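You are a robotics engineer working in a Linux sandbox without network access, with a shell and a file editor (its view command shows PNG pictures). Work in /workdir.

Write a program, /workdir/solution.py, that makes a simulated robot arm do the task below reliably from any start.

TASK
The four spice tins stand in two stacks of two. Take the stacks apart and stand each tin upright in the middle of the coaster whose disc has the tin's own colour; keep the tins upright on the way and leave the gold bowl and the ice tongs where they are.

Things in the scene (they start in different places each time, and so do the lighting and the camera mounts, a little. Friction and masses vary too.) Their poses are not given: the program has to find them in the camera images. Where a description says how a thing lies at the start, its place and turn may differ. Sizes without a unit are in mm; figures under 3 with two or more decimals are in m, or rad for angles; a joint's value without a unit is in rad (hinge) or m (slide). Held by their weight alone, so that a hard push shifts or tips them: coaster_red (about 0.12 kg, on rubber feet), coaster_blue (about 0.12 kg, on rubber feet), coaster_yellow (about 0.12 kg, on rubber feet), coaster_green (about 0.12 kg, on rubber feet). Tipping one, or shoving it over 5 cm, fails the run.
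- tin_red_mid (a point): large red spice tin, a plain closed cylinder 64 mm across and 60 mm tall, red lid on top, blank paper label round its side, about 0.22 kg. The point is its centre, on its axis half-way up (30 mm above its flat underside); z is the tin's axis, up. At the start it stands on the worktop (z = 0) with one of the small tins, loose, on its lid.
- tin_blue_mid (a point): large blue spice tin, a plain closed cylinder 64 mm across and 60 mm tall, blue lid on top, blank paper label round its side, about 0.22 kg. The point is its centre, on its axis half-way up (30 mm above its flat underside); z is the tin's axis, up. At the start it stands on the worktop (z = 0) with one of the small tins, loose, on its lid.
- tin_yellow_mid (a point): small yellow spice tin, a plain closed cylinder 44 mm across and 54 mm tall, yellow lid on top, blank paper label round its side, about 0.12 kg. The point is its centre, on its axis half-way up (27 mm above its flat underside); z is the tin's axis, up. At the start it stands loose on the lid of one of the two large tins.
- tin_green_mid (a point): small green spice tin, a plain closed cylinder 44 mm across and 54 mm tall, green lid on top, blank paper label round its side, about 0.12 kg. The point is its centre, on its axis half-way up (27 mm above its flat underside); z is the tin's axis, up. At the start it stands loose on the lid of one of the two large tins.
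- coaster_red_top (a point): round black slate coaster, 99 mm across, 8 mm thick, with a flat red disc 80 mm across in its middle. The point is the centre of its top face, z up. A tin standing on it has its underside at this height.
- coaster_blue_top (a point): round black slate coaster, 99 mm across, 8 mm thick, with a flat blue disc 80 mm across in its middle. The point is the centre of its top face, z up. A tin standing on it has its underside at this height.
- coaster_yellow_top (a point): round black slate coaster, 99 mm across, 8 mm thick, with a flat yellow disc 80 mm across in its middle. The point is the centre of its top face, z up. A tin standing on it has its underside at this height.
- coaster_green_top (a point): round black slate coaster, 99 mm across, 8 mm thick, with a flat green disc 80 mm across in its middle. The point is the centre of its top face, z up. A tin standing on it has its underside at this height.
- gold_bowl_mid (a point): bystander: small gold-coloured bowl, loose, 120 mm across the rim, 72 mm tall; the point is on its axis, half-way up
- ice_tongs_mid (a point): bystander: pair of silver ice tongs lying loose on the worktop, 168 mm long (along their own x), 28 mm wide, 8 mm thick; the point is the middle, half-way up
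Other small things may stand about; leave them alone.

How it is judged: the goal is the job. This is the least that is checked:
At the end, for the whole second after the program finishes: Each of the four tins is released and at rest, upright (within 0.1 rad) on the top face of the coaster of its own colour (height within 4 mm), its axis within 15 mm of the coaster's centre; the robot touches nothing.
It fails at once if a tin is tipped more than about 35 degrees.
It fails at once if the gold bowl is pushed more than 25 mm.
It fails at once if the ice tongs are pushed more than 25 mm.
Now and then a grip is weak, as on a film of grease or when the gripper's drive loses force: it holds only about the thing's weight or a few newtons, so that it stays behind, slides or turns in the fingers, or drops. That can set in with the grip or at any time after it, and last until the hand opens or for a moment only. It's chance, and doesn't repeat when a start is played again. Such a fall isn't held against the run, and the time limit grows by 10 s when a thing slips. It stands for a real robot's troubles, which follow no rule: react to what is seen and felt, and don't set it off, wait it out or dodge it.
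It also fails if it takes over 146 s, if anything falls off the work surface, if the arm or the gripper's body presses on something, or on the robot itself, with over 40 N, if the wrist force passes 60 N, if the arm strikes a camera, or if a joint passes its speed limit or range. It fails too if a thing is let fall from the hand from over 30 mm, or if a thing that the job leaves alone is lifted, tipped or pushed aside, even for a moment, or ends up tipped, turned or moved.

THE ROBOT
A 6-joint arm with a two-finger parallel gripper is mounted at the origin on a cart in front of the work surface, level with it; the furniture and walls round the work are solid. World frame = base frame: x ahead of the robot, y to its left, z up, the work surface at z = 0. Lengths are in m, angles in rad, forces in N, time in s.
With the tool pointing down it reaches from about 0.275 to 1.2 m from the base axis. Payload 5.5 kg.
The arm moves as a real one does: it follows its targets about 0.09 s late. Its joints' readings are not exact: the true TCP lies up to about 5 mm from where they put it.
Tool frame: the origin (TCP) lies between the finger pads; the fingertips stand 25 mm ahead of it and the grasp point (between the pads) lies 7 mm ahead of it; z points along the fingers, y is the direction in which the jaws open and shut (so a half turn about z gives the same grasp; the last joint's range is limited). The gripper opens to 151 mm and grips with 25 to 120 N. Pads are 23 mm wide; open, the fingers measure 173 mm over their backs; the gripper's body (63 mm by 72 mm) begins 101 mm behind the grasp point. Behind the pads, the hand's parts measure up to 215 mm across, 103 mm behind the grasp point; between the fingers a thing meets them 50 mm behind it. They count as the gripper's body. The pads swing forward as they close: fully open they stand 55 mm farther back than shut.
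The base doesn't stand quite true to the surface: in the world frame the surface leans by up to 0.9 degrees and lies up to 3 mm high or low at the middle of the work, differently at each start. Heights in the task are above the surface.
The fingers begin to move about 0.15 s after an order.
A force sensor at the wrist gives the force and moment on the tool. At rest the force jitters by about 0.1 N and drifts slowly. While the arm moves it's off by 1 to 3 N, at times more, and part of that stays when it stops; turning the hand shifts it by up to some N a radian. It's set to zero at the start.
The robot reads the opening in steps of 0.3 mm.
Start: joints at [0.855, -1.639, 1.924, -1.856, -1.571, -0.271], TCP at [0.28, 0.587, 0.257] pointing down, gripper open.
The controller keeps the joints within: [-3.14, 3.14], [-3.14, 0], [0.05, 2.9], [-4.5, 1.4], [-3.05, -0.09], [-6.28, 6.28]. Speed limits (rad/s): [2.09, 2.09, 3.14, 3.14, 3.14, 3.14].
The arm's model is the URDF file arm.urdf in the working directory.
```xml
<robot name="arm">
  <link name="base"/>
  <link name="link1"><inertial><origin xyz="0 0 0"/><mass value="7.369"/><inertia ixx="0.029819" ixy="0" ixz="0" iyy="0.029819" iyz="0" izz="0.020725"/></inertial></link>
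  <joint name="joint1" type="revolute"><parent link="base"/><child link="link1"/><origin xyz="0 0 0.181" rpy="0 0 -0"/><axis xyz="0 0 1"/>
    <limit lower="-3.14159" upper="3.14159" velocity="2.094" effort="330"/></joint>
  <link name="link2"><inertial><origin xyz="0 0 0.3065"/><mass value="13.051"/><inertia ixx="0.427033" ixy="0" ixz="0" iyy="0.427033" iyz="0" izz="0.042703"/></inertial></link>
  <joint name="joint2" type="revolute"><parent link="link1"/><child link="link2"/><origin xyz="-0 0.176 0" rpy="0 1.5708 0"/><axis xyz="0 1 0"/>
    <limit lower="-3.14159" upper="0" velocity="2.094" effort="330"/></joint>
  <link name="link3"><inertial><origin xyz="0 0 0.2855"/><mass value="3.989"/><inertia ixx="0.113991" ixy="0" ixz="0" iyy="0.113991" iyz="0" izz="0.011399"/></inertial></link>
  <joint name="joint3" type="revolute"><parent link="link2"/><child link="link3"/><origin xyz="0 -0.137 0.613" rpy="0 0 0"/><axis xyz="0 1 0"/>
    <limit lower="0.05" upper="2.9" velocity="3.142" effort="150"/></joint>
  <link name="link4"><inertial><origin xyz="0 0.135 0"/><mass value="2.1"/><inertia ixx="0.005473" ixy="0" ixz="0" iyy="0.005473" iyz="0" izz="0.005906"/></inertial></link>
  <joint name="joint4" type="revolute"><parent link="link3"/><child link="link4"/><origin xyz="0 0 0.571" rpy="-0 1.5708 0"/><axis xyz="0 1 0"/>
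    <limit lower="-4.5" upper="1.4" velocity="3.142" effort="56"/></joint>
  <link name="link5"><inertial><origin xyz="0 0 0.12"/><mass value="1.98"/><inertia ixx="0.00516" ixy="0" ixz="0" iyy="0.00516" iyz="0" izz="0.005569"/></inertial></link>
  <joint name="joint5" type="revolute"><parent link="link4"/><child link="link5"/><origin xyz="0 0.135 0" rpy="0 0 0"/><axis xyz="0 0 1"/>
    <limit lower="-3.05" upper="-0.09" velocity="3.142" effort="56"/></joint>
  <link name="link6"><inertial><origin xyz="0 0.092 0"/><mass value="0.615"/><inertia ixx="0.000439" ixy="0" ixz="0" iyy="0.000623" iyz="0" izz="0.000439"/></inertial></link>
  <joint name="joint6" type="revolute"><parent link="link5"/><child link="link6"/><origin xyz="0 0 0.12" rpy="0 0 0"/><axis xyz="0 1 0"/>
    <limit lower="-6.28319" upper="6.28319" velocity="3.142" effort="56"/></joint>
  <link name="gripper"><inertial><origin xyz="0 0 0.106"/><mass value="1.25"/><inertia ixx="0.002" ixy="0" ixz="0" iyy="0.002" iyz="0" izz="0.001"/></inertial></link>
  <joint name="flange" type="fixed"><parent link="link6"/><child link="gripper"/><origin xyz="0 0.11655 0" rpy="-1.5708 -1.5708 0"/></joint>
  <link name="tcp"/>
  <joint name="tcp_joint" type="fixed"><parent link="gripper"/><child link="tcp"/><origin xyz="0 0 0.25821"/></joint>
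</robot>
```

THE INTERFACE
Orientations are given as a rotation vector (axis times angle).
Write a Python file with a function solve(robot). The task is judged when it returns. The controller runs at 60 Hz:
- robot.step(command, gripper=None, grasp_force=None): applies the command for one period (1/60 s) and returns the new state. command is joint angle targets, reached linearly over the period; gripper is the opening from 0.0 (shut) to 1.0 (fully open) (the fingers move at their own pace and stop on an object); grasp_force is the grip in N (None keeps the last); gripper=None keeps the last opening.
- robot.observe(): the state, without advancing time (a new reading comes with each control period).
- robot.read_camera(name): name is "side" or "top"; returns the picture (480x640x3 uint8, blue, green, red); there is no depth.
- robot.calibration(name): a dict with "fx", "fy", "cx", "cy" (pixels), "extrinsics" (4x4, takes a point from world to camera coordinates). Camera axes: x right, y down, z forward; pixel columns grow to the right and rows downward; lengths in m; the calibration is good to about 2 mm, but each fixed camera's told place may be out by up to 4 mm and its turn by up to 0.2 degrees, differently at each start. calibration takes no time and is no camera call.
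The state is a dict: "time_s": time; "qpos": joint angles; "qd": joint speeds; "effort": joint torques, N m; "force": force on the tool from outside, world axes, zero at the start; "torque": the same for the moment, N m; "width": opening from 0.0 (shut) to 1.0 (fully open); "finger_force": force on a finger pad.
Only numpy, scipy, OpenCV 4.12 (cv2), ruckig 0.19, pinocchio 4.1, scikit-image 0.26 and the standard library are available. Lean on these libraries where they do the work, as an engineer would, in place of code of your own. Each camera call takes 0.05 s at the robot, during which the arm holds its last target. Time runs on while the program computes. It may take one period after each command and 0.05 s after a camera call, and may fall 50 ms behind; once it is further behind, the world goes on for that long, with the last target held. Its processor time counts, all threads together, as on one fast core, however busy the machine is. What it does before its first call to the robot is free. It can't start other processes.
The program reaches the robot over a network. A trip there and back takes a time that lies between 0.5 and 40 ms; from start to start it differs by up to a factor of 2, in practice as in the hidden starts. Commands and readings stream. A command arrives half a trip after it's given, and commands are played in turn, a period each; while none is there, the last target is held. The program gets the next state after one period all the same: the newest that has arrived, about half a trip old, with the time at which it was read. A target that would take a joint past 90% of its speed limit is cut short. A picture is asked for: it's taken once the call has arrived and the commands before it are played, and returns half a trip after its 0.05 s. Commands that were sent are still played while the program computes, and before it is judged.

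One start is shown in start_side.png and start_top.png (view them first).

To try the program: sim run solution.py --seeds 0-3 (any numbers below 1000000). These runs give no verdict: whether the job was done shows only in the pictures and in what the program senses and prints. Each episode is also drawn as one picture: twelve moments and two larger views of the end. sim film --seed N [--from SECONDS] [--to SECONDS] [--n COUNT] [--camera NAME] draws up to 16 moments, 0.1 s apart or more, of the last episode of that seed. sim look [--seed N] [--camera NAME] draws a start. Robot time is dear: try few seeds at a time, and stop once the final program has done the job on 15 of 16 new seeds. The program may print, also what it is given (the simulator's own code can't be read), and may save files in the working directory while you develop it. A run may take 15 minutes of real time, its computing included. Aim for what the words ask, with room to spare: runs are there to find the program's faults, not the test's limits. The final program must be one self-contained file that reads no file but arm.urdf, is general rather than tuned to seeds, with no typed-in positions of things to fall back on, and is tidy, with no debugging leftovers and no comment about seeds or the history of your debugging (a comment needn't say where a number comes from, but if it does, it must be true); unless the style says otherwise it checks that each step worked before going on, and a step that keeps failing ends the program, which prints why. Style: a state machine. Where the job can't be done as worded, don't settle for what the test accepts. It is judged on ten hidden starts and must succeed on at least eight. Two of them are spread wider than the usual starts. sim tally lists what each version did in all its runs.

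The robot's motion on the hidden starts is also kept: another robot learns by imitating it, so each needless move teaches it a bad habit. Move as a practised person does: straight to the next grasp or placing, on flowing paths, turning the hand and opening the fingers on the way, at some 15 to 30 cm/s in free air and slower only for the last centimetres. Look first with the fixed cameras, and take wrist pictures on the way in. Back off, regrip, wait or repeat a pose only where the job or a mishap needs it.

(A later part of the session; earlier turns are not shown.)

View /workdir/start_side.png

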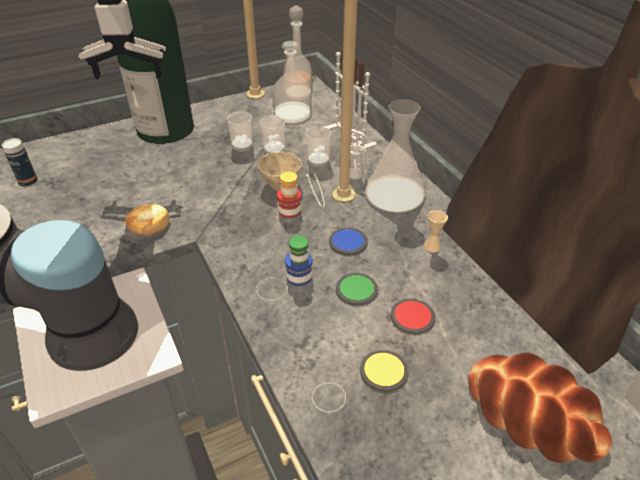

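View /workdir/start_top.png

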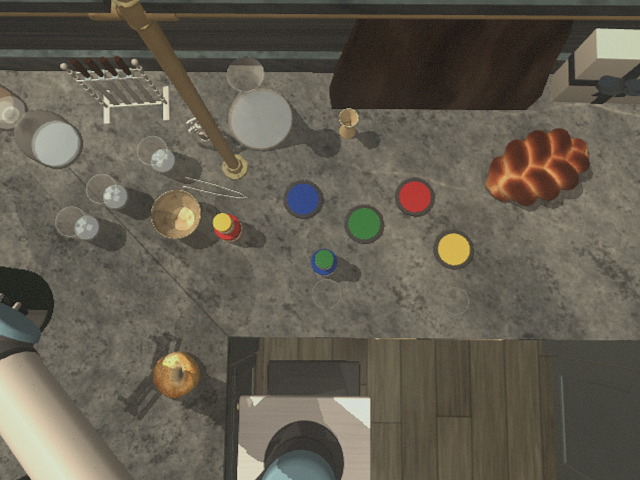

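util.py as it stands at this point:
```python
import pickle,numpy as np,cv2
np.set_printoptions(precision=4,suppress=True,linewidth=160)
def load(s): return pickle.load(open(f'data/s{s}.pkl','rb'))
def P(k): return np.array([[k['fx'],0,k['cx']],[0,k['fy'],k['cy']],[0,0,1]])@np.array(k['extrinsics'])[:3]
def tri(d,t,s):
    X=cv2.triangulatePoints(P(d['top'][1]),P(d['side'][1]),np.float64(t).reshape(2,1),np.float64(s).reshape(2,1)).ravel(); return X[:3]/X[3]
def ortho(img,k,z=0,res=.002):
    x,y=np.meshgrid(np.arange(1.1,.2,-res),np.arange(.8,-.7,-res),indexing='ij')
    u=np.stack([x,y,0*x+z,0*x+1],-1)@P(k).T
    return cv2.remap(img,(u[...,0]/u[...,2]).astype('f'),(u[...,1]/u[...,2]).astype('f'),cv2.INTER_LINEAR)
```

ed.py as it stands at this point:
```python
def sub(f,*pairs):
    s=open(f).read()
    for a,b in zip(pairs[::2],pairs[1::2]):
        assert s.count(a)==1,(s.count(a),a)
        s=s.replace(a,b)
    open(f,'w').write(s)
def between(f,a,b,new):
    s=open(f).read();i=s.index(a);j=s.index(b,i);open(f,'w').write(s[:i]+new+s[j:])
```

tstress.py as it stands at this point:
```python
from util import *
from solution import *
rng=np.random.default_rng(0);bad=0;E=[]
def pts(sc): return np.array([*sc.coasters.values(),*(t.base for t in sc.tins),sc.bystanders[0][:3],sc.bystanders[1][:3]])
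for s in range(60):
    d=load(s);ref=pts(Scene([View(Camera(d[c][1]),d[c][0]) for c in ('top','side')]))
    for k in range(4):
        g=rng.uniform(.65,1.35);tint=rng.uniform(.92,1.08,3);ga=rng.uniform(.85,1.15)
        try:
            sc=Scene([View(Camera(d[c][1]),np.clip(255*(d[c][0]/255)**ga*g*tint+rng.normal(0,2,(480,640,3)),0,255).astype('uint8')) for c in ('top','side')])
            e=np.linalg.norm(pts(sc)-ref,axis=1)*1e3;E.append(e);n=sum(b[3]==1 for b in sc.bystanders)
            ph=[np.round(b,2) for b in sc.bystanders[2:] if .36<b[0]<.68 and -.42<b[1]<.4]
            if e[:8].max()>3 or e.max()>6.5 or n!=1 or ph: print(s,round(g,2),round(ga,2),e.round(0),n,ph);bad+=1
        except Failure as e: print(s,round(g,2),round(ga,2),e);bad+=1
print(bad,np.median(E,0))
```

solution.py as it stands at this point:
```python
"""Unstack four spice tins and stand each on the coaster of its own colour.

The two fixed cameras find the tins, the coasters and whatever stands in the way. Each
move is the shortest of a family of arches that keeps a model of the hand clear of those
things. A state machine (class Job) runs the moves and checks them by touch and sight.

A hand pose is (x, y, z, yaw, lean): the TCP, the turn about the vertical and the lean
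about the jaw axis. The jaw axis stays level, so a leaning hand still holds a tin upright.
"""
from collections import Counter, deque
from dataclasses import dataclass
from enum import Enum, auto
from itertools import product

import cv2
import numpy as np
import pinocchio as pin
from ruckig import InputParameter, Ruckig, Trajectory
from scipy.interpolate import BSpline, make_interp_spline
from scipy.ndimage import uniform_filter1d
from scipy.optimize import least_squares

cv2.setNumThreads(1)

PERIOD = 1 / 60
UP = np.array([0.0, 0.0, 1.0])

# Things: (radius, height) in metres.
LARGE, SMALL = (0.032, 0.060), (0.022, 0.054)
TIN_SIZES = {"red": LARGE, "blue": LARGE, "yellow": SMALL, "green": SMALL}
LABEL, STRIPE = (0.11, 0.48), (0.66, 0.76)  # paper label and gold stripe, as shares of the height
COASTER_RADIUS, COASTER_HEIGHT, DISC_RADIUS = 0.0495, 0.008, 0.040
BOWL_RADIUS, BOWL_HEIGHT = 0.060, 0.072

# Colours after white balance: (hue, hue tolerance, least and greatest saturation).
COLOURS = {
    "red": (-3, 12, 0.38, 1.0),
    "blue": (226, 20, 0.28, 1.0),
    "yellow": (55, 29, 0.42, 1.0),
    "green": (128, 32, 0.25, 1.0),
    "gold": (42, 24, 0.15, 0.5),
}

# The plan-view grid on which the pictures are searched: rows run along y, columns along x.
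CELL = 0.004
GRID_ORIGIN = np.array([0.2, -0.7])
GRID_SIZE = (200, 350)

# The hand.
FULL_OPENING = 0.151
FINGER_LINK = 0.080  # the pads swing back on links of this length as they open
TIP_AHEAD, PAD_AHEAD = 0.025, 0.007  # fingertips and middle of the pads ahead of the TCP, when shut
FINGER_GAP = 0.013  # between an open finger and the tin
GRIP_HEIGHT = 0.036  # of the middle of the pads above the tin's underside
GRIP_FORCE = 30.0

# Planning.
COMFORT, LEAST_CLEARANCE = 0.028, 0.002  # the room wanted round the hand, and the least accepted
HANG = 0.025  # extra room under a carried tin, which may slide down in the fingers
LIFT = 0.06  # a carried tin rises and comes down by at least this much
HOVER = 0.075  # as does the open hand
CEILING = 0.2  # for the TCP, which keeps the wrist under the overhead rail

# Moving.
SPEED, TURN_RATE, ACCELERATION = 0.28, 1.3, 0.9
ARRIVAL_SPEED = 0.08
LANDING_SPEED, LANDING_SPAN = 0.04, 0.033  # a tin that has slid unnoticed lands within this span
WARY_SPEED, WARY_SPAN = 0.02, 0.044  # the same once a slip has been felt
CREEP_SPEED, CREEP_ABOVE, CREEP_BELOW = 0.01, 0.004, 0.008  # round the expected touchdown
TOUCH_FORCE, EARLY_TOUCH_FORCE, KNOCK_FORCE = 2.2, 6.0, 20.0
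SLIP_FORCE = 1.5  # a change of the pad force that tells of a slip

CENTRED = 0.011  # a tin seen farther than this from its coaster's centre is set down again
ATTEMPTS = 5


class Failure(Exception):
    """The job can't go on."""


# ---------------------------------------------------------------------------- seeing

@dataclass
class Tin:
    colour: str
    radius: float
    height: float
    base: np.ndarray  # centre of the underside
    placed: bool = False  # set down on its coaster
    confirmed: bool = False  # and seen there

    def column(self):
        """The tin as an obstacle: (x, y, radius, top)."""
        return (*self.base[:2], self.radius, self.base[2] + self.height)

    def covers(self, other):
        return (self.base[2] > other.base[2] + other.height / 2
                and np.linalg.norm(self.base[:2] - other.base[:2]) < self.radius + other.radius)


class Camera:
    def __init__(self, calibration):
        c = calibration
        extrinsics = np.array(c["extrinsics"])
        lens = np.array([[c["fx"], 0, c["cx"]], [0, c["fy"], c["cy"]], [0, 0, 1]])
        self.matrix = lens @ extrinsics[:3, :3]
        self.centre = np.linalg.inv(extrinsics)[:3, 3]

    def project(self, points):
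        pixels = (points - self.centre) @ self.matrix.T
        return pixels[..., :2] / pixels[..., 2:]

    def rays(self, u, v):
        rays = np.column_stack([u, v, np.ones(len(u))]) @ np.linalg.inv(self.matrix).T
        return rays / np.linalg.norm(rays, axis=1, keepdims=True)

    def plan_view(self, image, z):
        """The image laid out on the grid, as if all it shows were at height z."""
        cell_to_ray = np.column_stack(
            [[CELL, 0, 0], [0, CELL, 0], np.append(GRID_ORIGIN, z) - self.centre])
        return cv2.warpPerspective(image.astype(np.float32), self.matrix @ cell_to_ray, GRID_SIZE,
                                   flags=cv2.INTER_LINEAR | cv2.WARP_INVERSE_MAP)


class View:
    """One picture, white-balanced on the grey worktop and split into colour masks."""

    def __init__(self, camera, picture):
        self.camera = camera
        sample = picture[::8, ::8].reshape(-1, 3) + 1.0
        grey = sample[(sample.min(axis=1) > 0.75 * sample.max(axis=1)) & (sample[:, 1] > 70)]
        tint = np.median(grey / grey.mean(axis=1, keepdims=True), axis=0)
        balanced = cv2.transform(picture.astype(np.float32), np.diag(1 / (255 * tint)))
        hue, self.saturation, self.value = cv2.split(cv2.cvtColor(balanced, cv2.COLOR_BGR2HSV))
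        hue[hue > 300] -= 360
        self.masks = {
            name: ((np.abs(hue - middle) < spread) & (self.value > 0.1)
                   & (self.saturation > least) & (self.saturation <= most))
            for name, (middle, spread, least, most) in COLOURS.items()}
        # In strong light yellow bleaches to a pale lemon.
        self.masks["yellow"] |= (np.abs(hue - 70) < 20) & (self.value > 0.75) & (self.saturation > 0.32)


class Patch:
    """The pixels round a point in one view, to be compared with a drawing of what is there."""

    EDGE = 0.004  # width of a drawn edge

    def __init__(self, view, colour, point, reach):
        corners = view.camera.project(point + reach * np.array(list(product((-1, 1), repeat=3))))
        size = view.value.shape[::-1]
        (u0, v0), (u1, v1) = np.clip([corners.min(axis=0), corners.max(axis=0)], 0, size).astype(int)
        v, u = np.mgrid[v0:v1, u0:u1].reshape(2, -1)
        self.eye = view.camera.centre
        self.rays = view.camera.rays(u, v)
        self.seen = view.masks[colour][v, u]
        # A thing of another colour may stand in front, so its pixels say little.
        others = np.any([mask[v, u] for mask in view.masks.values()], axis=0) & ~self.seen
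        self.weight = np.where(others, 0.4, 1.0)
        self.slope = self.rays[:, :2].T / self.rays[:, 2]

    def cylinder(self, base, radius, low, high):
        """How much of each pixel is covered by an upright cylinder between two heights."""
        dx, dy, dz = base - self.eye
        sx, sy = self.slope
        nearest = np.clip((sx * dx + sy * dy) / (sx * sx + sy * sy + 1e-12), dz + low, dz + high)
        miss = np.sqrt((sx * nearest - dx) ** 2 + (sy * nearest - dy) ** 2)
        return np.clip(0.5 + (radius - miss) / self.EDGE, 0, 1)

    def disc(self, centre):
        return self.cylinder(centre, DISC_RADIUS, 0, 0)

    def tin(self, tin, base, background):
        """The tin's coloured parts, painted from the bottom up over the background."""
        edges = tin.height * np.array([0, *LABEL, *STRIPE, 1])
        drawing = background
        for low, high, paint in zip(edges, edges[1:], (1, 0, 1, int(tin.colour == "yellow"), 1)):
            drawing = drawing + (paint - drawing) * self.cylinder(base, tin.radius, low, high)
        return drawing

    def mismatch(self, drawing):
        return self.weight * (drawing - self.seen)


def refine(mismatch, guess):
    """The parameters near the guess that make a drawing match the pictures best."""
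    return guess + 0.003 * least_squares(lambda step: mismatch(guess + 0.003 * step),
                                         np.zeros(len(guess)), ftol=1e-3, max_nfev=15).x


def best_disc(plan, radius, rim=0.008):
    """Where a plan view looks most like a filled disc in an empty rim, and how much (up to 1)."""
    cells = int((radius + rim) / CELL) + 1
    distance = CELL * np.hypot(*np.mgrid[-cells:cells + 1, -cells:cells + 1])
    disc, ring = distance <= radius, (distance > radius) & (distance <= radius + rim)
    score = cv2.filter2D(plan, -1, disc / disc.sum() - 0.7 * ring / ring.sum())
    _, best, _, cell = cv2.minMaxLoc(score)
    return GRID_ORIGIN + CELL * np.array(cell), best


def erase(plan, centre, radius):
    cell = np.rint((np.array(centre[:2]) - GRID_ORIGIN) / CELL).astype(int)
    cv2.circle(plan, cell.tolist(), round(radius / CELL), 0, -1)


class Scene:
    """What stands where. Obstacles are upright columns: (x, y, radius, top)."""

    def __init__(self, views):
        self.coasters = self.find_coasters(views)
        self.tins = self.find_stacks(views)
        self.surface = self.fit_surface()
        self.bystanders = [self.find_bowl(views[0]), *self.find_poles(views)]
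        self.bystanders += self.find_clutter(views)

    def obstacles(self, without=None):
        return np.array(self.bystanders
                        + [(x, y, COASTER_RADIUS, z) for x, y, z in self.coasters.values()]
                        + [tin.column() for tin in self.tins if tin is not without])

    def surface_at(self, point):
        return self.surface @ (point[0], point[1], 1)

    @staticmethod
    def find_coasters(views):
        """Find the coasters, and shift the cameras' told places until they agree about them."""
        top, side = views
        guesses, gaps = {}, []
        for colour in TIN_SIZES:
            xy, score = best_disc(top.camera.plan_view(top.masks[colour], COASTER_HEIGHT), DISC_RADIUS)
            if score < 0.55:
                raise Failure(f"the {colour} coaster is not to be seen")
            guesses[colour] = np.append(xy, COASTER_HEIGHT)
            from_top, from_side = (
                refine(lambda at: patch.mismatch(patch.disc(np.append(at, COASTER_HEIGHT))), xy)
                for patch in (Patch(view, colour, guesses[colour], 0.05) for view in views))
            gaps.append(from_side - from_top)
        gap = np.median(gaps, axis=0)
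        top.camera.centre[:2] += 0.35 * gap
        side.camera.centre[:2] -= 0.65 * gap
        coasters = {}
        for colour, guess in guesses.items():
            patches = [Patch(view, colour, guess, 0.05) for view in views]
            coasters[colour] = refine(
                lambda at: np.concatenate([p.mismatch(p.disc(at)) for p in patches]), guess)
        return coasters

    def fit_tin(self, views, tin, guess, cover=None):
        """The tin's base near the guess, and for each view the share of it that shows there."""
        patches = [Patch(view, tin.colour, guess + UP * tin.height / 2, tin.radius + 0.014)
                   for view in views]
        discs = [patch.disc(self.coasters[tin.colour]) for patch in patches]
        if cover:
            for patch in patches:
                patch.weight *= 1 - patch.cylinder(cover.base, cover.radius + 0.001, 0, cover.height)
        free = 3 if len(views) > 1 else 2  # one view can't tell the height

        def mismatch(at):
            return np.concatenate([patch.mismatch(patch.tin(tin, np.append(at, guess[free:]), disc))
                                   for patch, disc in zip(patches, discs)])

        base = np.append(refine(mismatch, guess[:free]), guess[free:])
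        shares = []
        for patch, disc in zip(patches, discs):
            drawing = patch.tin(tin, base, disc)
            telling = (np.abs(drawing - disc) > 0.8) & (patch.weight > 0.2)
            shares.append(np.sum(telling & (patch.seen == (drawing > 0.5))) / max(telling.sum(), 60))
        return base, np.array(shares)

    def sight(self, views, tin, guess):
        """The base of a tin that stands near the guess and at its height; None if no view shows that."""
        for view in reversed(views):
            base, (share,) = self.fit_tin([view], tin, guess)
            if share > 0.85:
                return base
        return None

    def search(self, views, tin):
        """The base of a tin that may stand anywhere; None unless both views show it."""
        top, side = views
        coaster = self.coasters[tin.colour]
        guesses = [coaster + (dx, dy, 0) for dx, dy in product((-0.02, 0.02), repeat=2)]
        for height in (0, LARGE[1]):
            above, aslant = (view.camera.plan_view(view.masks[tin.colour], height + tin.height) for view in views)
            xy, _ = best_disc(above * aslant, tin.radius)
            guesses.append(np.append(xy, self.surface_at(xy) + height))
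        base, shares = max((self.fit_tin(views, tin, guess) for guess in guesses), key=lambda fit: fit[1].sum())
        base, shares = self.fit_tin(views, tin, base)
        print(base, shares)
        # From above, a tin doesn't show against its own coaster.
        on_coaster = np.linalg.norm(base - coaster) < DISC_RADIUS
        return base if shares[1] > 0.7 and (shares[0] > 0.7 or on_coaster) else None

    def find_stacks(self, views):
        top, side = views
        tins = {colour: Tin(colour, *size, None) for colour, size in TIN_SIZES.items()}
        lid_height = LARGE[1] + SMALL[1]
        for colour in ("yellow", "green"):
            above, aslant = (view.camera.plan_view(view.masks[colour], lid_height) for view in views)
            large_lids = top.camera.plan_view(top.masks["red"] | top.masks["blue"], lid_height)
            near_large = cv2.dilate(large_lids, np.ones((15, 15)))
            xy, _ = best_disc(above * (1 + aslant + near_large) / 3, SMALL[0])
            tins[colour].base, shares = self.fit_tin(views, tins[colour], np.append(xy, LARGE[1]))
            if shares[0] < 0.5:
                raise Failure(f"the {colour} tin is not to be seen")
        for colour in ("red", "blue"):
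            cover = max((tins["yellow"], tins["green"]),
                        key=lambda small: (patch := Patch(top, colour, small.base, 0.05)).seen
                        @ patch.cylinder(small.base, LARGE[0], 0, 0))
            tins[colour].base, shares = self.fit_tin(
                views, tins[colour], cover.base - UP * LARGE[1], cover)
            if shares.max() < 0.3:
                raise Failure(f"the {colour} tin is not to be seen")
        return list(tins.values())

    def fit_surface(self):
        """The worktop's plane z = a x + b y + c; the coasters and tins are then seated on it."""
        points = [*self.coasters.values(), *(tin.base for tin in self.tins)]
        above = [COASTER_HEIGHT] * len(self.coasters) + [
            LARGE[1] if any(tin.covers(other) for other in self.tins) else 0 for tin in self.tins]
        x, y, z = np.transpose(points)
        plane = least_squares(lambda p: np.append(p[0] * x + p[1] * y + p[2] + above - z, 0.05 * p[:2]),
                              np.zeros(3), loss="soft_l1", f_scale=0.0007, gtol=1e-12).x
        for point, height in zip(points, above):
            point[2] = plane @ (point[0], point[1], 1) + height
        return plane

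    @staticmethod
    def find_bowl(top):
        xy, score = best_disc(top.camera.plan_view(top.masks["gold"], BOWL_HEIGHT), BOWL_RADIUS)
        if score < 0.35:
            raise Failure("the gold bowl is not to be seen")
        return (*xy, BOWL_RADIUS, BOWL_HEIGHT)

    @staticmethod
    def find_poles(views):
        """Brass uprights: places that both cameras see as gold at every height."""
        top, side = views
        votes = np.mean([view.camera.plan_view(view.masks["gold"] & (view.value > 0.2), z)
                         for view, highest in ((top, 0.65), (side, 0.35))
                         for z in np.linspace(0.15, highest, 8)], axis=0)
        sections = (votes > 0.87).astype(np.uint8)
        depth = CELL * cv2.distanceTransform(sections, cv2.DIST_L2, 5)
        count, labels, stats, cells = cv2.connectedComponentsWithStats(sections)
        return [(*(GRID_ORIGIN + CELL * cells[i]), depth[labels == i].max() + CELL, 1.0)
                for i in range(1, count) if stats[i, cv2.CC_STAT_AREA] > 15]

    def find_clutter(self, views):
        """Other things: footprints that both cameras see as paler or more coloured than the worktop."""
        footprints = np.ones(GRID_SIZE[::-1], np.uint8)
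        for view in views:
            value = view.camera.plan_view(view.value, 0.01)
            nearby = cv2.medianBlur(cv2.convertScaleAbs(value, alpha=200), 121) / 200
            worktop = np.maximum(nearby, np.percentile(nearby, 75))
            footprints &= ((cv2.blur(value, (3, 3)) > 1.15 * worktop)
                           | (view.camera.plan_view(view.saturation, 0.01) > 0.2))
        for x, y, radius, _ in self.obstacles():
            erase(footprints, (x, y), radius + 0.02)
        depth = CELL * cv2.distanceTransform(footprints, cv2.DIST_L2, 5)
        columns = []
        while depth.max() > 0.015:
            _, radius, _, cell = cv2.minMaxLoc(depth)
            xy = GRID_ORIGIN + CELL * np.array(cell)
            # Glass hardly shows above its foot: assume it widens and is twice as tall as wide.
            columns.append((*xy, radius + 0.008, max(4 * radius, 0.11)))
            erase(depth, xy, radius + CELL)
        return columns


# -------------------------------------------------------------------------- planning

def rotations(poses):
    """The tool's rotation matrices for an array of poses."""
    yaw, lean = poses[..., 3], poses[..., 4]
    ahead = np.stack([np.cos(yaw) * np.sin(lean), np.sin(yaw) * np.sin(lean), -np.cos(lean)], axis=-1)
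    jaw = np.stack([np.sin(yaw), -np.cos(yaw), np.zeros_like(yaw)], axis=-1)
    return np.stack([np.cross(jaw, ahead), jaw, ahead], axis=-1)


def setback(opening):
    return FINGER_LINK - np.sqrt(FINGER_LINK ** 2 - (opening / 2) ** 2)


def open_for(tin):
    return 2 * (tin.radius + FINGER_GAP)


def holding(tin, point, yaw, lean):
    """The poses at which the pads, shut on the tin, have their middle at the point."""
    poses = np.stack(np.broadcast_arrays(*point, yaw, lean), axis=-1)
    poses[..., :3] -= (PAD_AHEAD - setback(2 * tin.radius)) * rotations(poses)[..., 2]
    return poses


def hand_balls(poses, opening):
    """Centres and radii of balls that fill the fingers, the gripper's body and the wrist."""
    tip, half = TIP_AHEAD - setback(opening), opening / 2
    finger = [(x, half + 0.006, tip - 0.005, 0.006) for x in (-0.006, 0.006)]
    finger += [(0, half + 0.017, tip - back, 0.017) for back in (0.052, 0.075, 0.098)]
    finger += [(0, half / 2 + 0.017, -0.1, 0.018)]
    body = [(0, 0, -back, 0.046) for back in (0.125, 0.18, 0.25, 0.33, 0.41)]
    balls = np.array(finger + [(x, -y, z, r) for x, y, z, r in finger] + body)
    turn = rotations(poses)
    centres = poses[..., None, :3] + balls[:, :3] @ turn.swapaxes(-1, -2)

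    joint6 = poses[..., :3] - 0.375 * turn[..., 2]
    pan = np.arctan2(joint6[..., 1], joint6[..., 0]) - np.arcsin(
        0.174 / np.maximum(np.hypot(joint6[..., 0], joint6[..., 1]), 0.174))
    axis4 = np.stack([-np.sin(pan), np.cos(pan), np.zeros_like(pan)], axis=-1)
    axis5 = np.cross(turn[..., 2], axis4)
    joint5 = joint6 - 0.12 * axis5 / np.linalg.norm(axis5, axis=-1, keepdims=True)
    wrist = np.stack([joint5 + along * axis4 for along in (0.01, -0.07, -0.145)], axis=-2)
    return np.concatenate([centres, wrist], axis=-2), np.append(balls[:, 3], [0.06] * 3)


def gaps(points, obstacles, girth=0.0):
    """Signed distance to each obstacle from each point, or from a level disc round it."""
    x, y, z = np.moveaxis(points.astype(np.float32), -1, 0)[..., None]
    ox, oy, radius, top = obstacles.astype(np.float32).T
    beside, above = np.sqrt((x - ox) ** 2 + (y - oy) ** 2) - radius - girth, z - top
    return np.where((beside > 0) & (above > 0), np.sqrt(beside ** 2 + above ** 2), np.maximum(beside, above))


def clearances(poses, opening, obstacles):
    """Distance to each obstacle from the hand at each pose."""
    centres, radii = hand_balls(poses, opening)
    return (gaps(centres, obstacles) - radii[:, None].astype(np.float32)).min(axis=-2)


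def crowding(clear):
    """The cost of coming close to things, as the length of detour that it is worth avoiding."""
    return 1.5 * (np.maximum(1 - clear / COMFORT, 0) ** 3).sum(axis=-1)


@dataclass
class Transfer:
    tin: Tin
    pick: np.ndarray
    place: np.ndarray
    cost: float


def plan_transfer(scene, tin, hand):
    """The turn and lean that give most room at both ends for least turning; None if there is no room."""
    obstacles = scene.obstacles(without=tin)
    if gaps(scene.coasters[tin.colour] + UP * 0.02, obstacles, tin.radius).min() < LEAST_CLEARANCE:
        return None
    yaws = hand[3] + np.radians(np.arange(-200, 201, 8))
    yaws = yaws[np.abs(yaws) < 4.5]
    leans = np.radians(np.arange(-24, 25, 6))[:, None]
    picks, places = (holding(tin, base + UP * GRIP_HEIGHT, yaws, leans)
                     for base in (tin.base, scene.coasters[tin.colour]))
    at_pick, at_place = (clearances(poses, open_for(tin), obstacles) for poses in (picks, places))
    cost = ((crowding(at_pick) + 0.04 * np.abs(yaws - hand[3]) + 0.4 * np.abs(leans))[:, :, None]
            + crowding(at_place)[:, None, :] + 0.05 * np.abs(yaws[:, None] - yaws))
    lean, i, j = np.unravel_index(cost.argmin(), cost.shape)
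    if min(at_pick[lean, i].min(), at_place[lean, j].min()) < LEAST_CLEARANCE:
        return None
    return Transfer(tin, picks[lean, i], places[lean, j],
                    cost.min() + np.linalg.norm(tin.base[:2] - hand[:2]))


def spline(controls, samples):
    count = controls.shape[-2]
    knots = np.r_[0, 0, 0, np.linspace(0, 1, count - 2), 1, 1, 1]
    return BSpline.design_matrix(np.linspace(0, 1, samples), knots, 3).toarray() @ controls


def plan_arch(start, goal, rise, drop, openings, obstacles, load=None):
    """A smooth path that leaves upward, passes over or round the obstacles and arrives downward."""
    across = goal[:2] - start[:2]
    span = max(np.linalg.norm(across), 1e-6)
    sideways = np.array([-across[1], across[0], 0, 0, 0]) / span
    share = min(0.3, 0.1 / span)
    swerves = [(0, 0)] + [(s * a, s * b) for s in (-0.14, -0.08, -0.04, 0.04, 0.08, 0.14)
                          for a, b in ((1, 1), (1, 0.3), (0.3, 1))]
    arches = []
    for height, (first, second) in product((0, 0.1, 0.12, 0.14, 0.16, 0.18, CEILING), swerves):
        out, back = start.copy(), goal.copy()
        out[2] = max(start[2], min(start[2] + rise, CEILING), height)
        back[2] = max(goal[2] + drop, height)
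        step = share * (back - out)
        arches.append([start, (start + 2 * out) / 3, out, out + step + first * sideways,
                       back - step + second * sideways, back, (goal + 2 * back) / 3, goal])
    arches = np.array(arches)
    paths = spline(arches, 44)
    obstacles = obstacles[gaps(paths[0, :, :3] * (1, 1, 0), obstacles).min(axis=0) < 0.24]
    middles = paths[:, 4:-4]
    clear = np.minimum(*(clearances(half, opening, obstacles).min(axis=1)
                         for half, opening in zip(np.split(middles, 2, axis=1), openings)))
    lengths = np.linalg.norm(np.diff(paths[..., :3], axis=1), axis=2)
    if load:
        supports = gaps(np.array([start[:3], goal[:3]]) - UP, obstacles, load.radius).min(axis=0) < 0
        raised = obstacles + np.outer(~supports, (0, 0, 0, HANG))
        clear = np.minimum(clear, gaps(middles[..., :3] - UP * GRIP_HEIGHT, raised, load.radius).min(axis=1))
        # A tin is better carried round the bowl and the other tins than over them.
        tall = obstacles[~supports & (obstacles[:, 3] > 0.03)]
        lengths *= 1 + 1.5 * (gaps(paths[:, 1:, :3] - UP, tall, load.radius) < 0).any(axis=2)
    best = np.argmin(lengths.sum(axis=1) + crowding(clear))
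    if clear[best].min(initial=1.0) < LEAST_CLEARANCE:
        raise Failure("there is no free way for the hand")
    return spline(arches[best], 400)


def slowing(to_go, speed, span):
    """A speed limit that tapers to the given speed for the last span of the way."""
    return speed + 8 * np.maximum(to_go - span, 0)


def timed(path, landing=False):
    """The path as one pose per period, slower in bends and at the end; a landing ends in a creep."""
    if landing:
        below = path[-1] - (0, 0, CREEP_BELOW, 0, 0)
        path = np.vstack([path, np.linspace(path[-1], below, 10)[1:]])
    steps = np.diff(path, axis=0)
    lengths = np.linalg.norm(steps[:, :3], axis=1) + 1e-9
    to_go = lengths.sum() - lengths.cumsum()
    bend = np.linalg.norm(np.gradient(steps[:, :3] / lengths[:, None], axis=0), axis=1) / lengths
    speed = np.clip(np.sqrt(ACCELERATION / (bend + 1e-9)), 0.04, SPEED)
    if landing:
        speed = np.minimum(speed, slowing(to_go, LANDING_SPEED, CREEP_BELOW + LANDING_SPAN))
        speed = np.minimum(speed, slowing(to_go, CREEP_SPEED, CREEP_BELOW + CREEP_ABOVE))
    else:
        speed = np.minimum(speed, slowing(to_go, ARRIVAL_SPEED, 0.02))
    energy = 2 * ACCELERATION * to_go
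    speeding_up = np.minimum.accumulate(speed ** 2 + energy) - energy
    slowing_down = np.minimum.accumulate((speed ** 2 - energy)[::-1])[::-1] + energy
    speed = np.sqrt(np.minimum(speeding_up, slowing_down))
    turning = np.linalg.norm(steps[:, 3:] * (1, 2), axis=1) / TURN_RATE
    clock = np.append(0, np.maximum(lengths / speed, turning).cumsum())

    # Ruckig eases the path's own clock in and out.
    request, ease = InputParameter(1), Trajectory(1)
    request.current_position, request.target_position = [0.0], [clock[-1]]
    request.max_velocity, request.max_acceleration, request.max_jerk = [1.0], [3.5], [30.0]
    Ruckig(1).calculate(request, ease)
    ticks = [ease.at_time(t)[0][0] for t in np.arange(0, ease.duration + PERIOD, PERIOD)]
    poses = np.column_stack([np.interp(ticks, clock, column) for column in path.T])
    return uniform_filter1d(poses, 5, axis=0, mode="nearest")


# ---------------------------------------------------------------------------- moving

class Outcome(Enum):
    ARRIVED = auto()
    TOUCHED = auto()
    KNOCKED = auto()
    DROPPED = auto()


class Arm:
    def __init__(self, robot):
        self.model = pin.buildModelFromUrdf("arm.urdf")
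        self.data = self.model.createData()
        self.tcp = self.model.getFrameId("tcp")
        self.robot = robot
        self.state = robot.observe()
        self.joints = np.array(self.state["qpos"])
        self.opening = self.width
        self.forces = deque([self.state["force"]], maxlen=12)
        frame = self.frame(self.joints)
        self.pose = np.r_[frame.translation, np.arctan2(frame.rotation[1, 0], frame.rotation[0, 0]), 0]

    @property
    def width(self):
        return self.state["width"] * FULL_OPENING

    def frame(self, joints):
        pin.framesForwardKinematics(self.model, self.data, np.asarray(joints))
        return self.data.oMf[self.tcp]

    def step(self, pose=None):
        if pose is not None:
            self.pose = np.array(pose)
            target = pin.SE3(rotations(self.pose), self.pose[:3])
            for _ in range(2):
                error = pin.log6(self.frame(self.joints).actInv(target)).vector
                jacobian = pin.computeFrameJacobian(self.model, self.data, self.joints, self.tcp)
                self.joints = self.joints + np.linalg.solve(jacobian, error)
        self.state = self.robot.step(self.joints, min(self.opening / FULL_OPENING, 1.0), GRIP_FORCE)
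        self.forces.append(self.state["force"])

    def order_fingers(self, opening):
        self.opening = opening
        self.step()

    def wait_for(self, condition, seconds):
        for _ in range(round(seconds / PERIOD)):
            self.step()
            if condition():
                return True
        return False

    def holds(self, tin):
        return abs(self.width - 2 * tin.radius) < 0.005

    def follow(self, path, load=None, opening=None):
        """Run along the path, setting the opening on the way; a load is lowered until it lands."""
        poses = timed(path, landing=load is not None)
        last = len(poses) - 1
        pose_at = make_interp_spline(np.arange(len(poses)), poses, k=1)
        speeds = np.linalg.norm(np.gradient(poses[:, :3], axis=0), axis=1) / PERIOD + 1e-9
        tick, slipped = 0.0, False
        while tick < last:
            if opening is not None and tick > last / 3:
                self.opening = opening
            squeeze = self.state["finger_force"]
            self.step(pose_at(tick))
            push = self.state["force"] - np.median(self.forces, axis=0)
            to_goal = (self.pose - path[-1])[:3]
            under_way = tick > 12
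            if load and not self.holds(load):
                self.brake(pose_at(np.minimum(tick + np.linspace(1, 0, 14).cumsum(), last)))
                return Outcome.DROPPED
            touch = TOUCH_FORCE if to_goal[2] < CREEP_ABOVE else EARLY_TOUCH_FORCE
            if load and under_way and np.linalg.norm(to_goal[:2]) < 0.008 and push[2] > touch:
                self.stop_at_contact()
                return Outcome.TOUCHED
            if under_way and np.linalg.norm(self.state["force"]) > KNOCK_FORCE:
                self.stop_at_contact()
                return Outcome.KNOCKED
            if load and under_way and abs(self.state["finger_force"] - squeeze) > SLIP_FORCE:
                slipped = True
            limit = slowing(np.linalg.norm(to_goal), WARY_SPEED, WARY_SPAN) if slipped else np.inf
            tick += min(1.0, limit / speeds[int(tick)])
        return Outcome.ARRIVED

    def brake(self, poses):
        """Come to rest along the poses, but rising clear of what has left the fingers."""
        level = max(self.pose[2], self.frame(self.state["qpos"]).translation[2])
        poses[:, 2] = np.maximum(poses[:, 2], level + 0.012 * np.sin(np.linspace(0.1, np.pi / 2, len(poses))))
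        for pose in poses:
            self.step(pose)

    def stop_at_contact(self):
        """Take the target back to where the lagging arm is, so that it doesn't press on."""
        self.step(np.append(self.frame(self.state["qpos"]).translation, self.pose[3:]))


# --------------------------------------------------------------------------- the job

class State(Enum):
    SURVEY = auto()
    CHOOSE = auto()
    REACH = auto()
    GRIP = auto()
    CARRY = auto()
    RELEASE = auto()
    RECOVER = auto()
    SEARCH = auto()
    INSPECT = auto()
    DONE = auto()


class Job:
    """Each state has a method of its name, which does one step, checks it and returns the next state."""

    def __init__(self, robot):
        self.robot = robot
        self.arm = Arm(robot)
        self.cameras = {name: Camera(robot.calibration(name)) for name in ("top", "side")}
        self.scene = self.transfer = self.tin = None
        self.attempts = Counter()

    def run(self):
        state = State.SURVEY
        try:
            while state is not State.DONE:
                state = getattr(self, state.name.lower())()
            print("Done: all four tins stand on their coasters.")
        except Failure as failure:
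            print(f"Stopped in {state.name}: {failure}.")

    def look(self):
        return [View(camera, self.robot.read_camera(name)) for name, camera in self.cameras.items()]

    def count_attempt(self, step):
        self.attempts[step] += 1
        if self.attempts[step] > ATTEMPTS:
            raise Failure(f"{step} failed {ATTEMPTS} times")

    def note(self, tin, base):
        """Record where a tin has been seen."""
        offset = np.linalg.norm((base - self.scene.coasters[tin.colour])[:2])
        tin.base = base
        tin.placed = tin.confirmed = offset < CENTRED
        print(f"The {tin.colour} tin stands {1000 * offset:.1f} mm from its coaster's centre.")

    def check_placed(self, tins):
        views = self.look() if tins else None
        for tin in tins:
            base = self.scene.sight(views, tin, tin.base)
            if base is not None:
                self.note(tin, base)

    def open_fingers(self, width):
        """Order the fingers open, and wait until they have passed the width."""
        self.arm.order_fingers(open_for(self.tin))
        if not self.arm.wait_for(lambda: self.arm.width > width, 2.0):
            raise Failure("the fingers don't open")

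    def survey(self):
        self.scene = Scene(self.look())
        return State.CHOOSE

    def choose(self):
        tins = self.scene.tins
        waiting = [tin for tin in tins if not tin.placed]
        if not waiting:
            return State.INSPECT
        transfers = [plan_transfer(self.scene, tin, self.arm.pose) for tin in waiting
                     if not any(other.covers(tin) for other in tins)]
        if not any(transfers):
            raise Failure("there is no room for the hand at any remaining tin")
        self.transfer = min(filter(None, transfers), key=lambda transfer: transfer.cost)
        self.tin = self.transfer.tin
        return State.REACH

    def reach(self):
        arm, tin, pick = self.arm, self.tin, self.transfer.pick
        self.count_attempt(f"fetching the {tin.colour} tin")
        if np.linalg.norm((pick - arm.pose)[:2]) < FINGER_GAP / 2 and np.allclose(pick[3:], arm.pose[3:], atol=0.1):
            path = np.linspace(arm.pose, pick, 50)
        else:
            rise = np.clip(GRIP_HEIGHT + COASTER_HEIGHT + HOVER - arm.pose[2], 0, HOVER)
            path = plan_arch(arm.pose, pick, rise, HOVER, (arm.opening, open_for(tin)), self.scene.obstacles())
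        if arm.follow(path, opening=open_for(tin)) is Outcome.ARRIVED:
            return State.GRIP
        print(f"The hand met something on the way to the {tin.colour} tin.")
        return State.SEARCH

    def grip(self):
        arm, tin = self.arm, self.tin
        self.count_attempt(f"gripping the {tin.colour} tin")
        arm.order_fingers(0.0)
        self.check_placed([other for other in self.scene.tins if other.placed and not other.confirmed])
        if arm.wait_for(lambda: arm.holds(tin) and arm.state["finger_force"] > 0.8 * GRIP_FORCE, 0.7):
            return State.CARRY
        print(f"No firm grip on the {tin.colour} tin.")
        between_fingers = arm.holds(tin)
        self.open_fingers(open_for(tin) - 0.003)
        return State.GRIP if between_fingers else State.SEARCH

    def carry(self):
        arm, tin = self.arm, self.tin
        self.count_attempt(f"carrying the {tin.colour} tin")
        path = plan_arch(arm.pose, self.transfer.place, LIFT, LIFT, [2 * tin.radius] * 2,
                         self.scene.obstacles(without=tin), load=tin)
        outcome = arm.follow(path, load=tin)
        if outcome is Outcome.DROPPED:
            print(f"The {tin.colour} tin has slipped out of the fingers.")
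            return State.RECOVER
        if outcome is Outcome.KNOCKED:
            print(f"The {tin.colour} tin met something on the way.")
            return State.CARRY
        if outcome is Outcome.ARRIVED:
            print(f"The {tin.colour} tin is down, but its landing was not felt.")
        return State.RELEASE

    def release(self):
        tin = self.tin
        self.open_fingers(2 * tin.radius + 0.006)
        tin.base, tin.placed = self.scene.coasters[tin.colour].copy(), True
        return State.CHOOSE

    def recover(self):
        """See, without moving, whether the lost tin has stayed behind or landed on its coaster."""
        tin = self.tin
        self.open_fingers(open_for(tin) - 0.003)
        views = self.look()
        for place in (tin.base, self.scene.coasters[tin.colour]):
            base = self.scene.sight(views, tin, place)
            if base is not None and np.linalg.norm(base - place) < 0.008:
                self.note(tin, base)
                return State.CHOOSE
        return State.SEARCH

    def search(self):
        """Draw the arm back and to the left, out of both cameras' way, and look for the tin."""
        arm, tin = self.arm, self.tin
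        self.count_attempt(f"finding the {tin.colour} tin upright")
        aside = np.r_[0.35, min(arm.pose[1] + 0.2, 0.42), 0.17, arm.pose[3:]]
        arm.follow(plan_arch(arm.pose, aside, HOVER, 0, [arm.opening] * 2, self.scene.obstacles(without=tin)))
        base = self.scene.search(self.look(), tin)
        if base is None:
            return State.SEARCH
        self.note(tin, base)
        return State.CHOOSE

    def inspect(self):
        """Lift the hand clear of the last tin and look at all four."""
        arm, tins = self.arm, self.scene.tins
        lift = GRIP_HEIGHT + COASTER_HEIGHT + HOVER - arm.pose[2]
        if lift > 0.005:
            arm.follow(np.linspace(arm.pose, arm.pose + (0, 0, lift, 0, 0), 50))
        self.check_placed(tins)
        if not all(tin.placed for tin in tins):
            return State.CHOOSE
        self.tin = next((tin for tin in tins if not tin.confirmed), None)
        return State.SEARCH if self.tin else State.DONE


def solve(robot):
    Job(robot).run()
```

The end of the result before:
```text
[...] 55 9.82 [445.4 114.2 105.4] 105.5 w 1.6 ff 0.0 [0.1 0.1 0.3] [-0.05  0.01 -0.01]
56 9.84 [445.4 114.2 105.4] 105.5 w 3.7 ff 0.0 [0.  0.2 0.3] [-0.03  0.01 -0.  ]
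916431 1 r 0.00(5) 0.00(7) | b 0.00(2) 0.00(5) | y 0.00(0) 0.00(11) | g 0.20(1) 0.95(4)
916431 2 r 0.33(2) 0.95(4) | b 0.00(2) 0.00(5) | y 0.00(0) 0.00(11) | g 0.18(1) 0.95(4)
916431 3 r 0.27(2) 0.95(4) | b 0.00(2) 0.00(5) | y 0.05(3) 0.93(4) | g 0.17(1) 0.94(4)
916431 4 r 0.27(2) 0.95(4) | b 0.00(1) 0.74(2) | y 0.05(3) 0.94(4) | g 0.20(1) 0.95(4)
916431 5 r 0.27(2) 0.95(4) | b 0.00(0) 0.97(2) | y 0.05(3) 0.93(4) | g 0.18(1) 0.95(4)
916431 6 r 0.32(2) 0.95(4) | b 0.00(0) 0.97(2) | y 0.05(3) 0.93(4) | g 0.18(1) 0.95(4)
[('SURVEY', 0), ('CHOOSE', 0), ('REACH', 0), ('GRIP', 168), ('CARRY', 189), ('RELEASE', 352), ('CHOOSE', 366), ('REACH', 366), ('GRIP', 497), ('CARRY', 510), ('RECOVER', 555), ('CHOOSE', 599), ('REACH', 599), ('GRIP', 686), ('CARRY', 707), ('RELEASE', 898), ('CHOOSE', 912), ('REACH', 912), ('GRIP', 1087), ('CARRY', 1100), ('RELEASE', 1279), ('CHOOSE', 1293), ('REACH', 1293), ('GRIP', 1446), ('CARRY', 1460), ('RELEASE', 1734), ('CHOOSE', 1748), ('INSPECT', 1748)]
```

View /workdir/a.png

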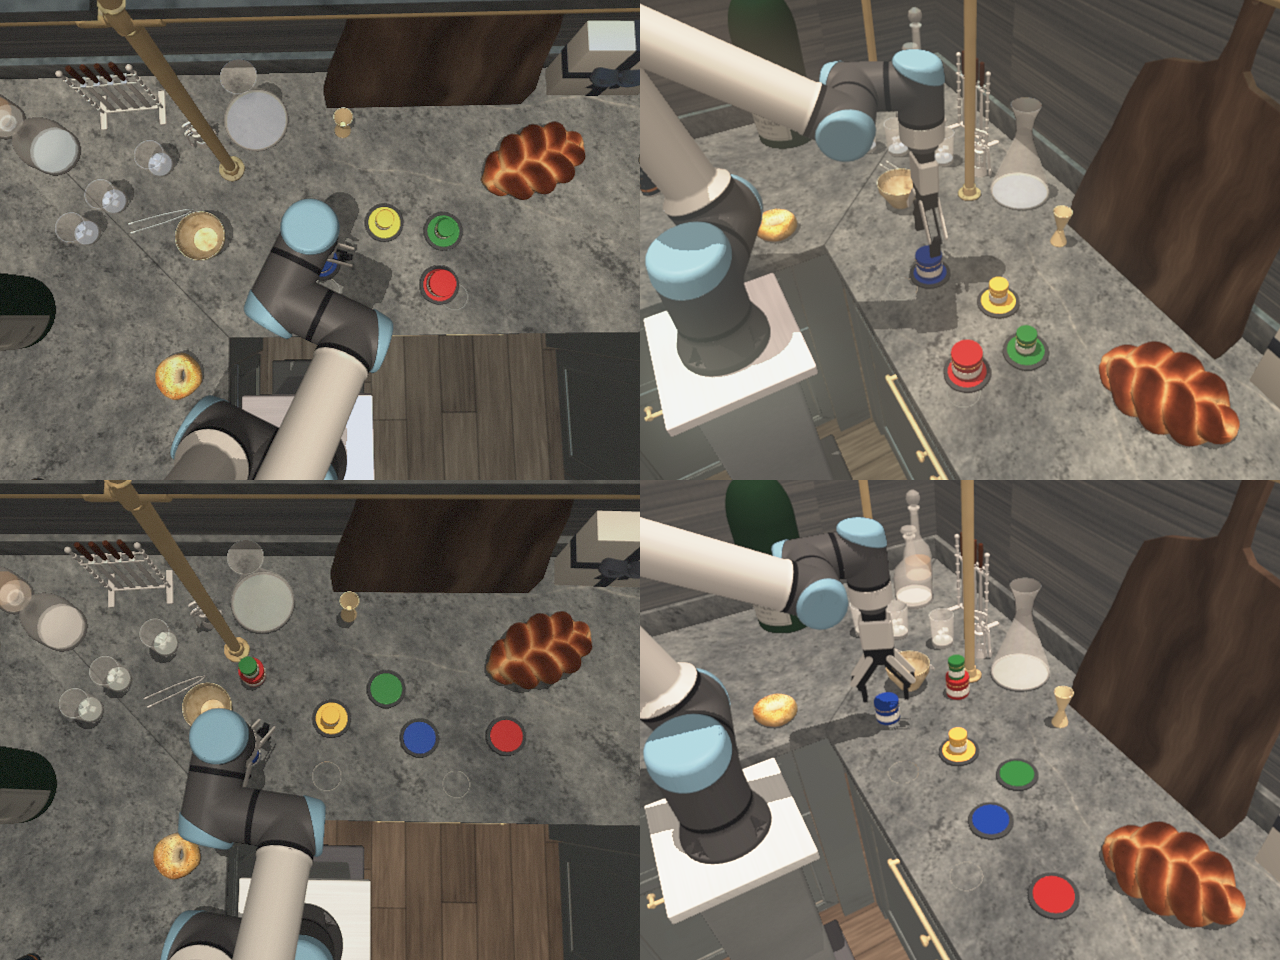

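```bash
cd /workdir; cat > tff.py <<'E'
from util import *
import glob
for f in sorted(glob.glob('data/log_*')):
    L=pickle.load(open(f,'rb'));o=[]
    for (n,a),(_,b) in zip(L['st'],L['st'][1:]):
        if n=='CARRY' and b-a>60:
            ff=np.array([s[0]['finger_force'] for s in L['s'][a:b-5]]);d=np.abs(np.diff(ff))
            F=np.convolve([np.linalg.norm(s[0]['force']) for s in L['s'][b-5:b+10]],[.5,.5]).max()
            o.append('%5.2f %5.2f F%2.0f'%(d[9:12].max(),d[12:].max(),F))
    print(f[9:15],' | '.join(o))
E
python3 tff.py
python3 - <<'E'
from ed import *
f='solution.py'
sub(f,"0.04, 0.033","0.024, 0.036","0.02, 0.044","0.018, 0.044",
"(np.abs(hue - 70) < 20) & (self.value > 0.75)","(np.abs(hue - 71) < 19) & (self.value > 0.5)",
"ring / ring.sum())","ring / ring.sum(), borderType=cv2.BORDER_CONSTANT)",
"radius, rim=0.008):","radius, hole=0.0, rim=0.008):",
"    disc, ring = distance <= radius, (distance > radius) & (distance <= radius + rim)\n","    disc = (distance >= hole) & (distance <= radius)\n    ring = (distance > radius) & (distance <= radius + rim)\n",
"""        xy, score = best_disc(top.camera.plan_view(top.masks["gold"], BOWL_HEIGHT), BOWL_RADIUS)""",
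"""        \"\"\"The bowl shows as a gold ring; its floor is too pale to count on.\"\"\"
        plan = top.camera.plan_view(top.masks["gold"], BOWL_HEIGHT)
        xy, score = best_disc(plan, BOWL_RADIUS, hole=0.6 * BOWL_RADIUS)""",
'view.masks["gold"] & (view.value > 0.2)','view.masks["gold"] | (view.value > 0.9)',
"            if share > 0.85:\n","            # A partly hidden tin is believed only where it was expected.\n            if share > (0.65 if np.linalg.norm(base - guess) < 0.008 else 0.85):\n",
"""            if load and not self.holds(load):
""","""            if load and self.width < 2 * load.radius - 0.012:
                self.opening = open_for(load)
""",
"lift = GRIP_HEIGHT + COASTER_HEIGHT + HOVER - arm.pose[2]","lift = LOOKOUT_HEIGHT - arm.pose[2]","0.42), 0.17,","0.42), LOOKOUT_HEIGHT,",
"CEILING = 0.2","LOOKOUT_HEIGHT = 0.15  # at which the side camera sees a tin under the hand\nCEILING = 0.2")
E
OPENBLAS_NUM_THREADS=1 python3 tstress.py
```

```text
25d9ae  0.01  0.00 F16 |  0.42 17.65 F 9 |  0.01  0.00 F18 |  0.01  0.01 F17
32932d  0.01  0.00 F12 |  0.01  0.01 F34 |  0.00  0.00 F12 |  0.01 23.87 F62
563d16  0.00  0.00 F13 |  0.59  0.33 F70
6d57ef  0.01  0.00 F15 |  0.01  0.00 F35 |  0.00  0.00 F13 |  0.01  0.01 F31
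73a42d  0.00  0.00 F12 |  0.00  0.00 F13 |  0.01  0.01 F15 |  0.01  0.01 F18
7da459  0.01  2.26 F16 |  0.01  0.00 F13 |  0.01  0.01 F18 |  0.01  0.01 F21
84736b  0.01  0.00 F 9 |  0.00  0.00 F11 |  0.01 29.25 F88
863306  0.00  0.00 F15 |  0.01  0.00 F 9 |  0.01  0.01 F19 |  0.01  0.01 F19
8d8f24  0.00  0.00 F11 |  0.00  0.00 F11 |  0.01  0.01 F16 |  0.01  0.01 F22
916431  0.00 21.21 F18 |  0.01  0.00 F16 |  0.01  0.02 F10 |  0.85  0.65 F 3
b8801d  0.01  0.00 F14 |  0.01  0.00 F14 |  0.15  0.59 F 5 |  0.01  0.01 F18
feaf8a  0.01 18.33 F19 |  0.00  0.00 F12 |  0.01  0.01 F17 |  0.01  0.01 F12
35 0.85 1.14 [0. 0. 0. 0. 0. 0. 0. 0. 0. 0.] 1 [array([ 0.48, -0.24,  0.02,  0.11])]
52 1.21 1.14 [0. 0. 0. 0. 0. 0. 0. 0. 0. 0.] 1 [array([ 0.56, -0.2 ,  0.03,  0.11]), array([ 0.58, -0.19,  0.02,  0.11])]
56 1.35 1.1 [0. 0. 0. 0. 0. 0. 0. 0. 0. 1.] 1 [array([ 0.48, -0.24,  0.02,  0.11])]
56 0.76 1.14 [0. 0. 0. 0. 0. 0. 0. 0. 0. 1.] 1 [array([ 0.56, -0.21,  0.02,  0.11]), array([ 0.48, -0.24,  0.02,  0.11])]
4 [0.1298 0.131  0.1572 0.1413 0.2161 0.1647 0.2387 0.2456 0.     0.6575]
```

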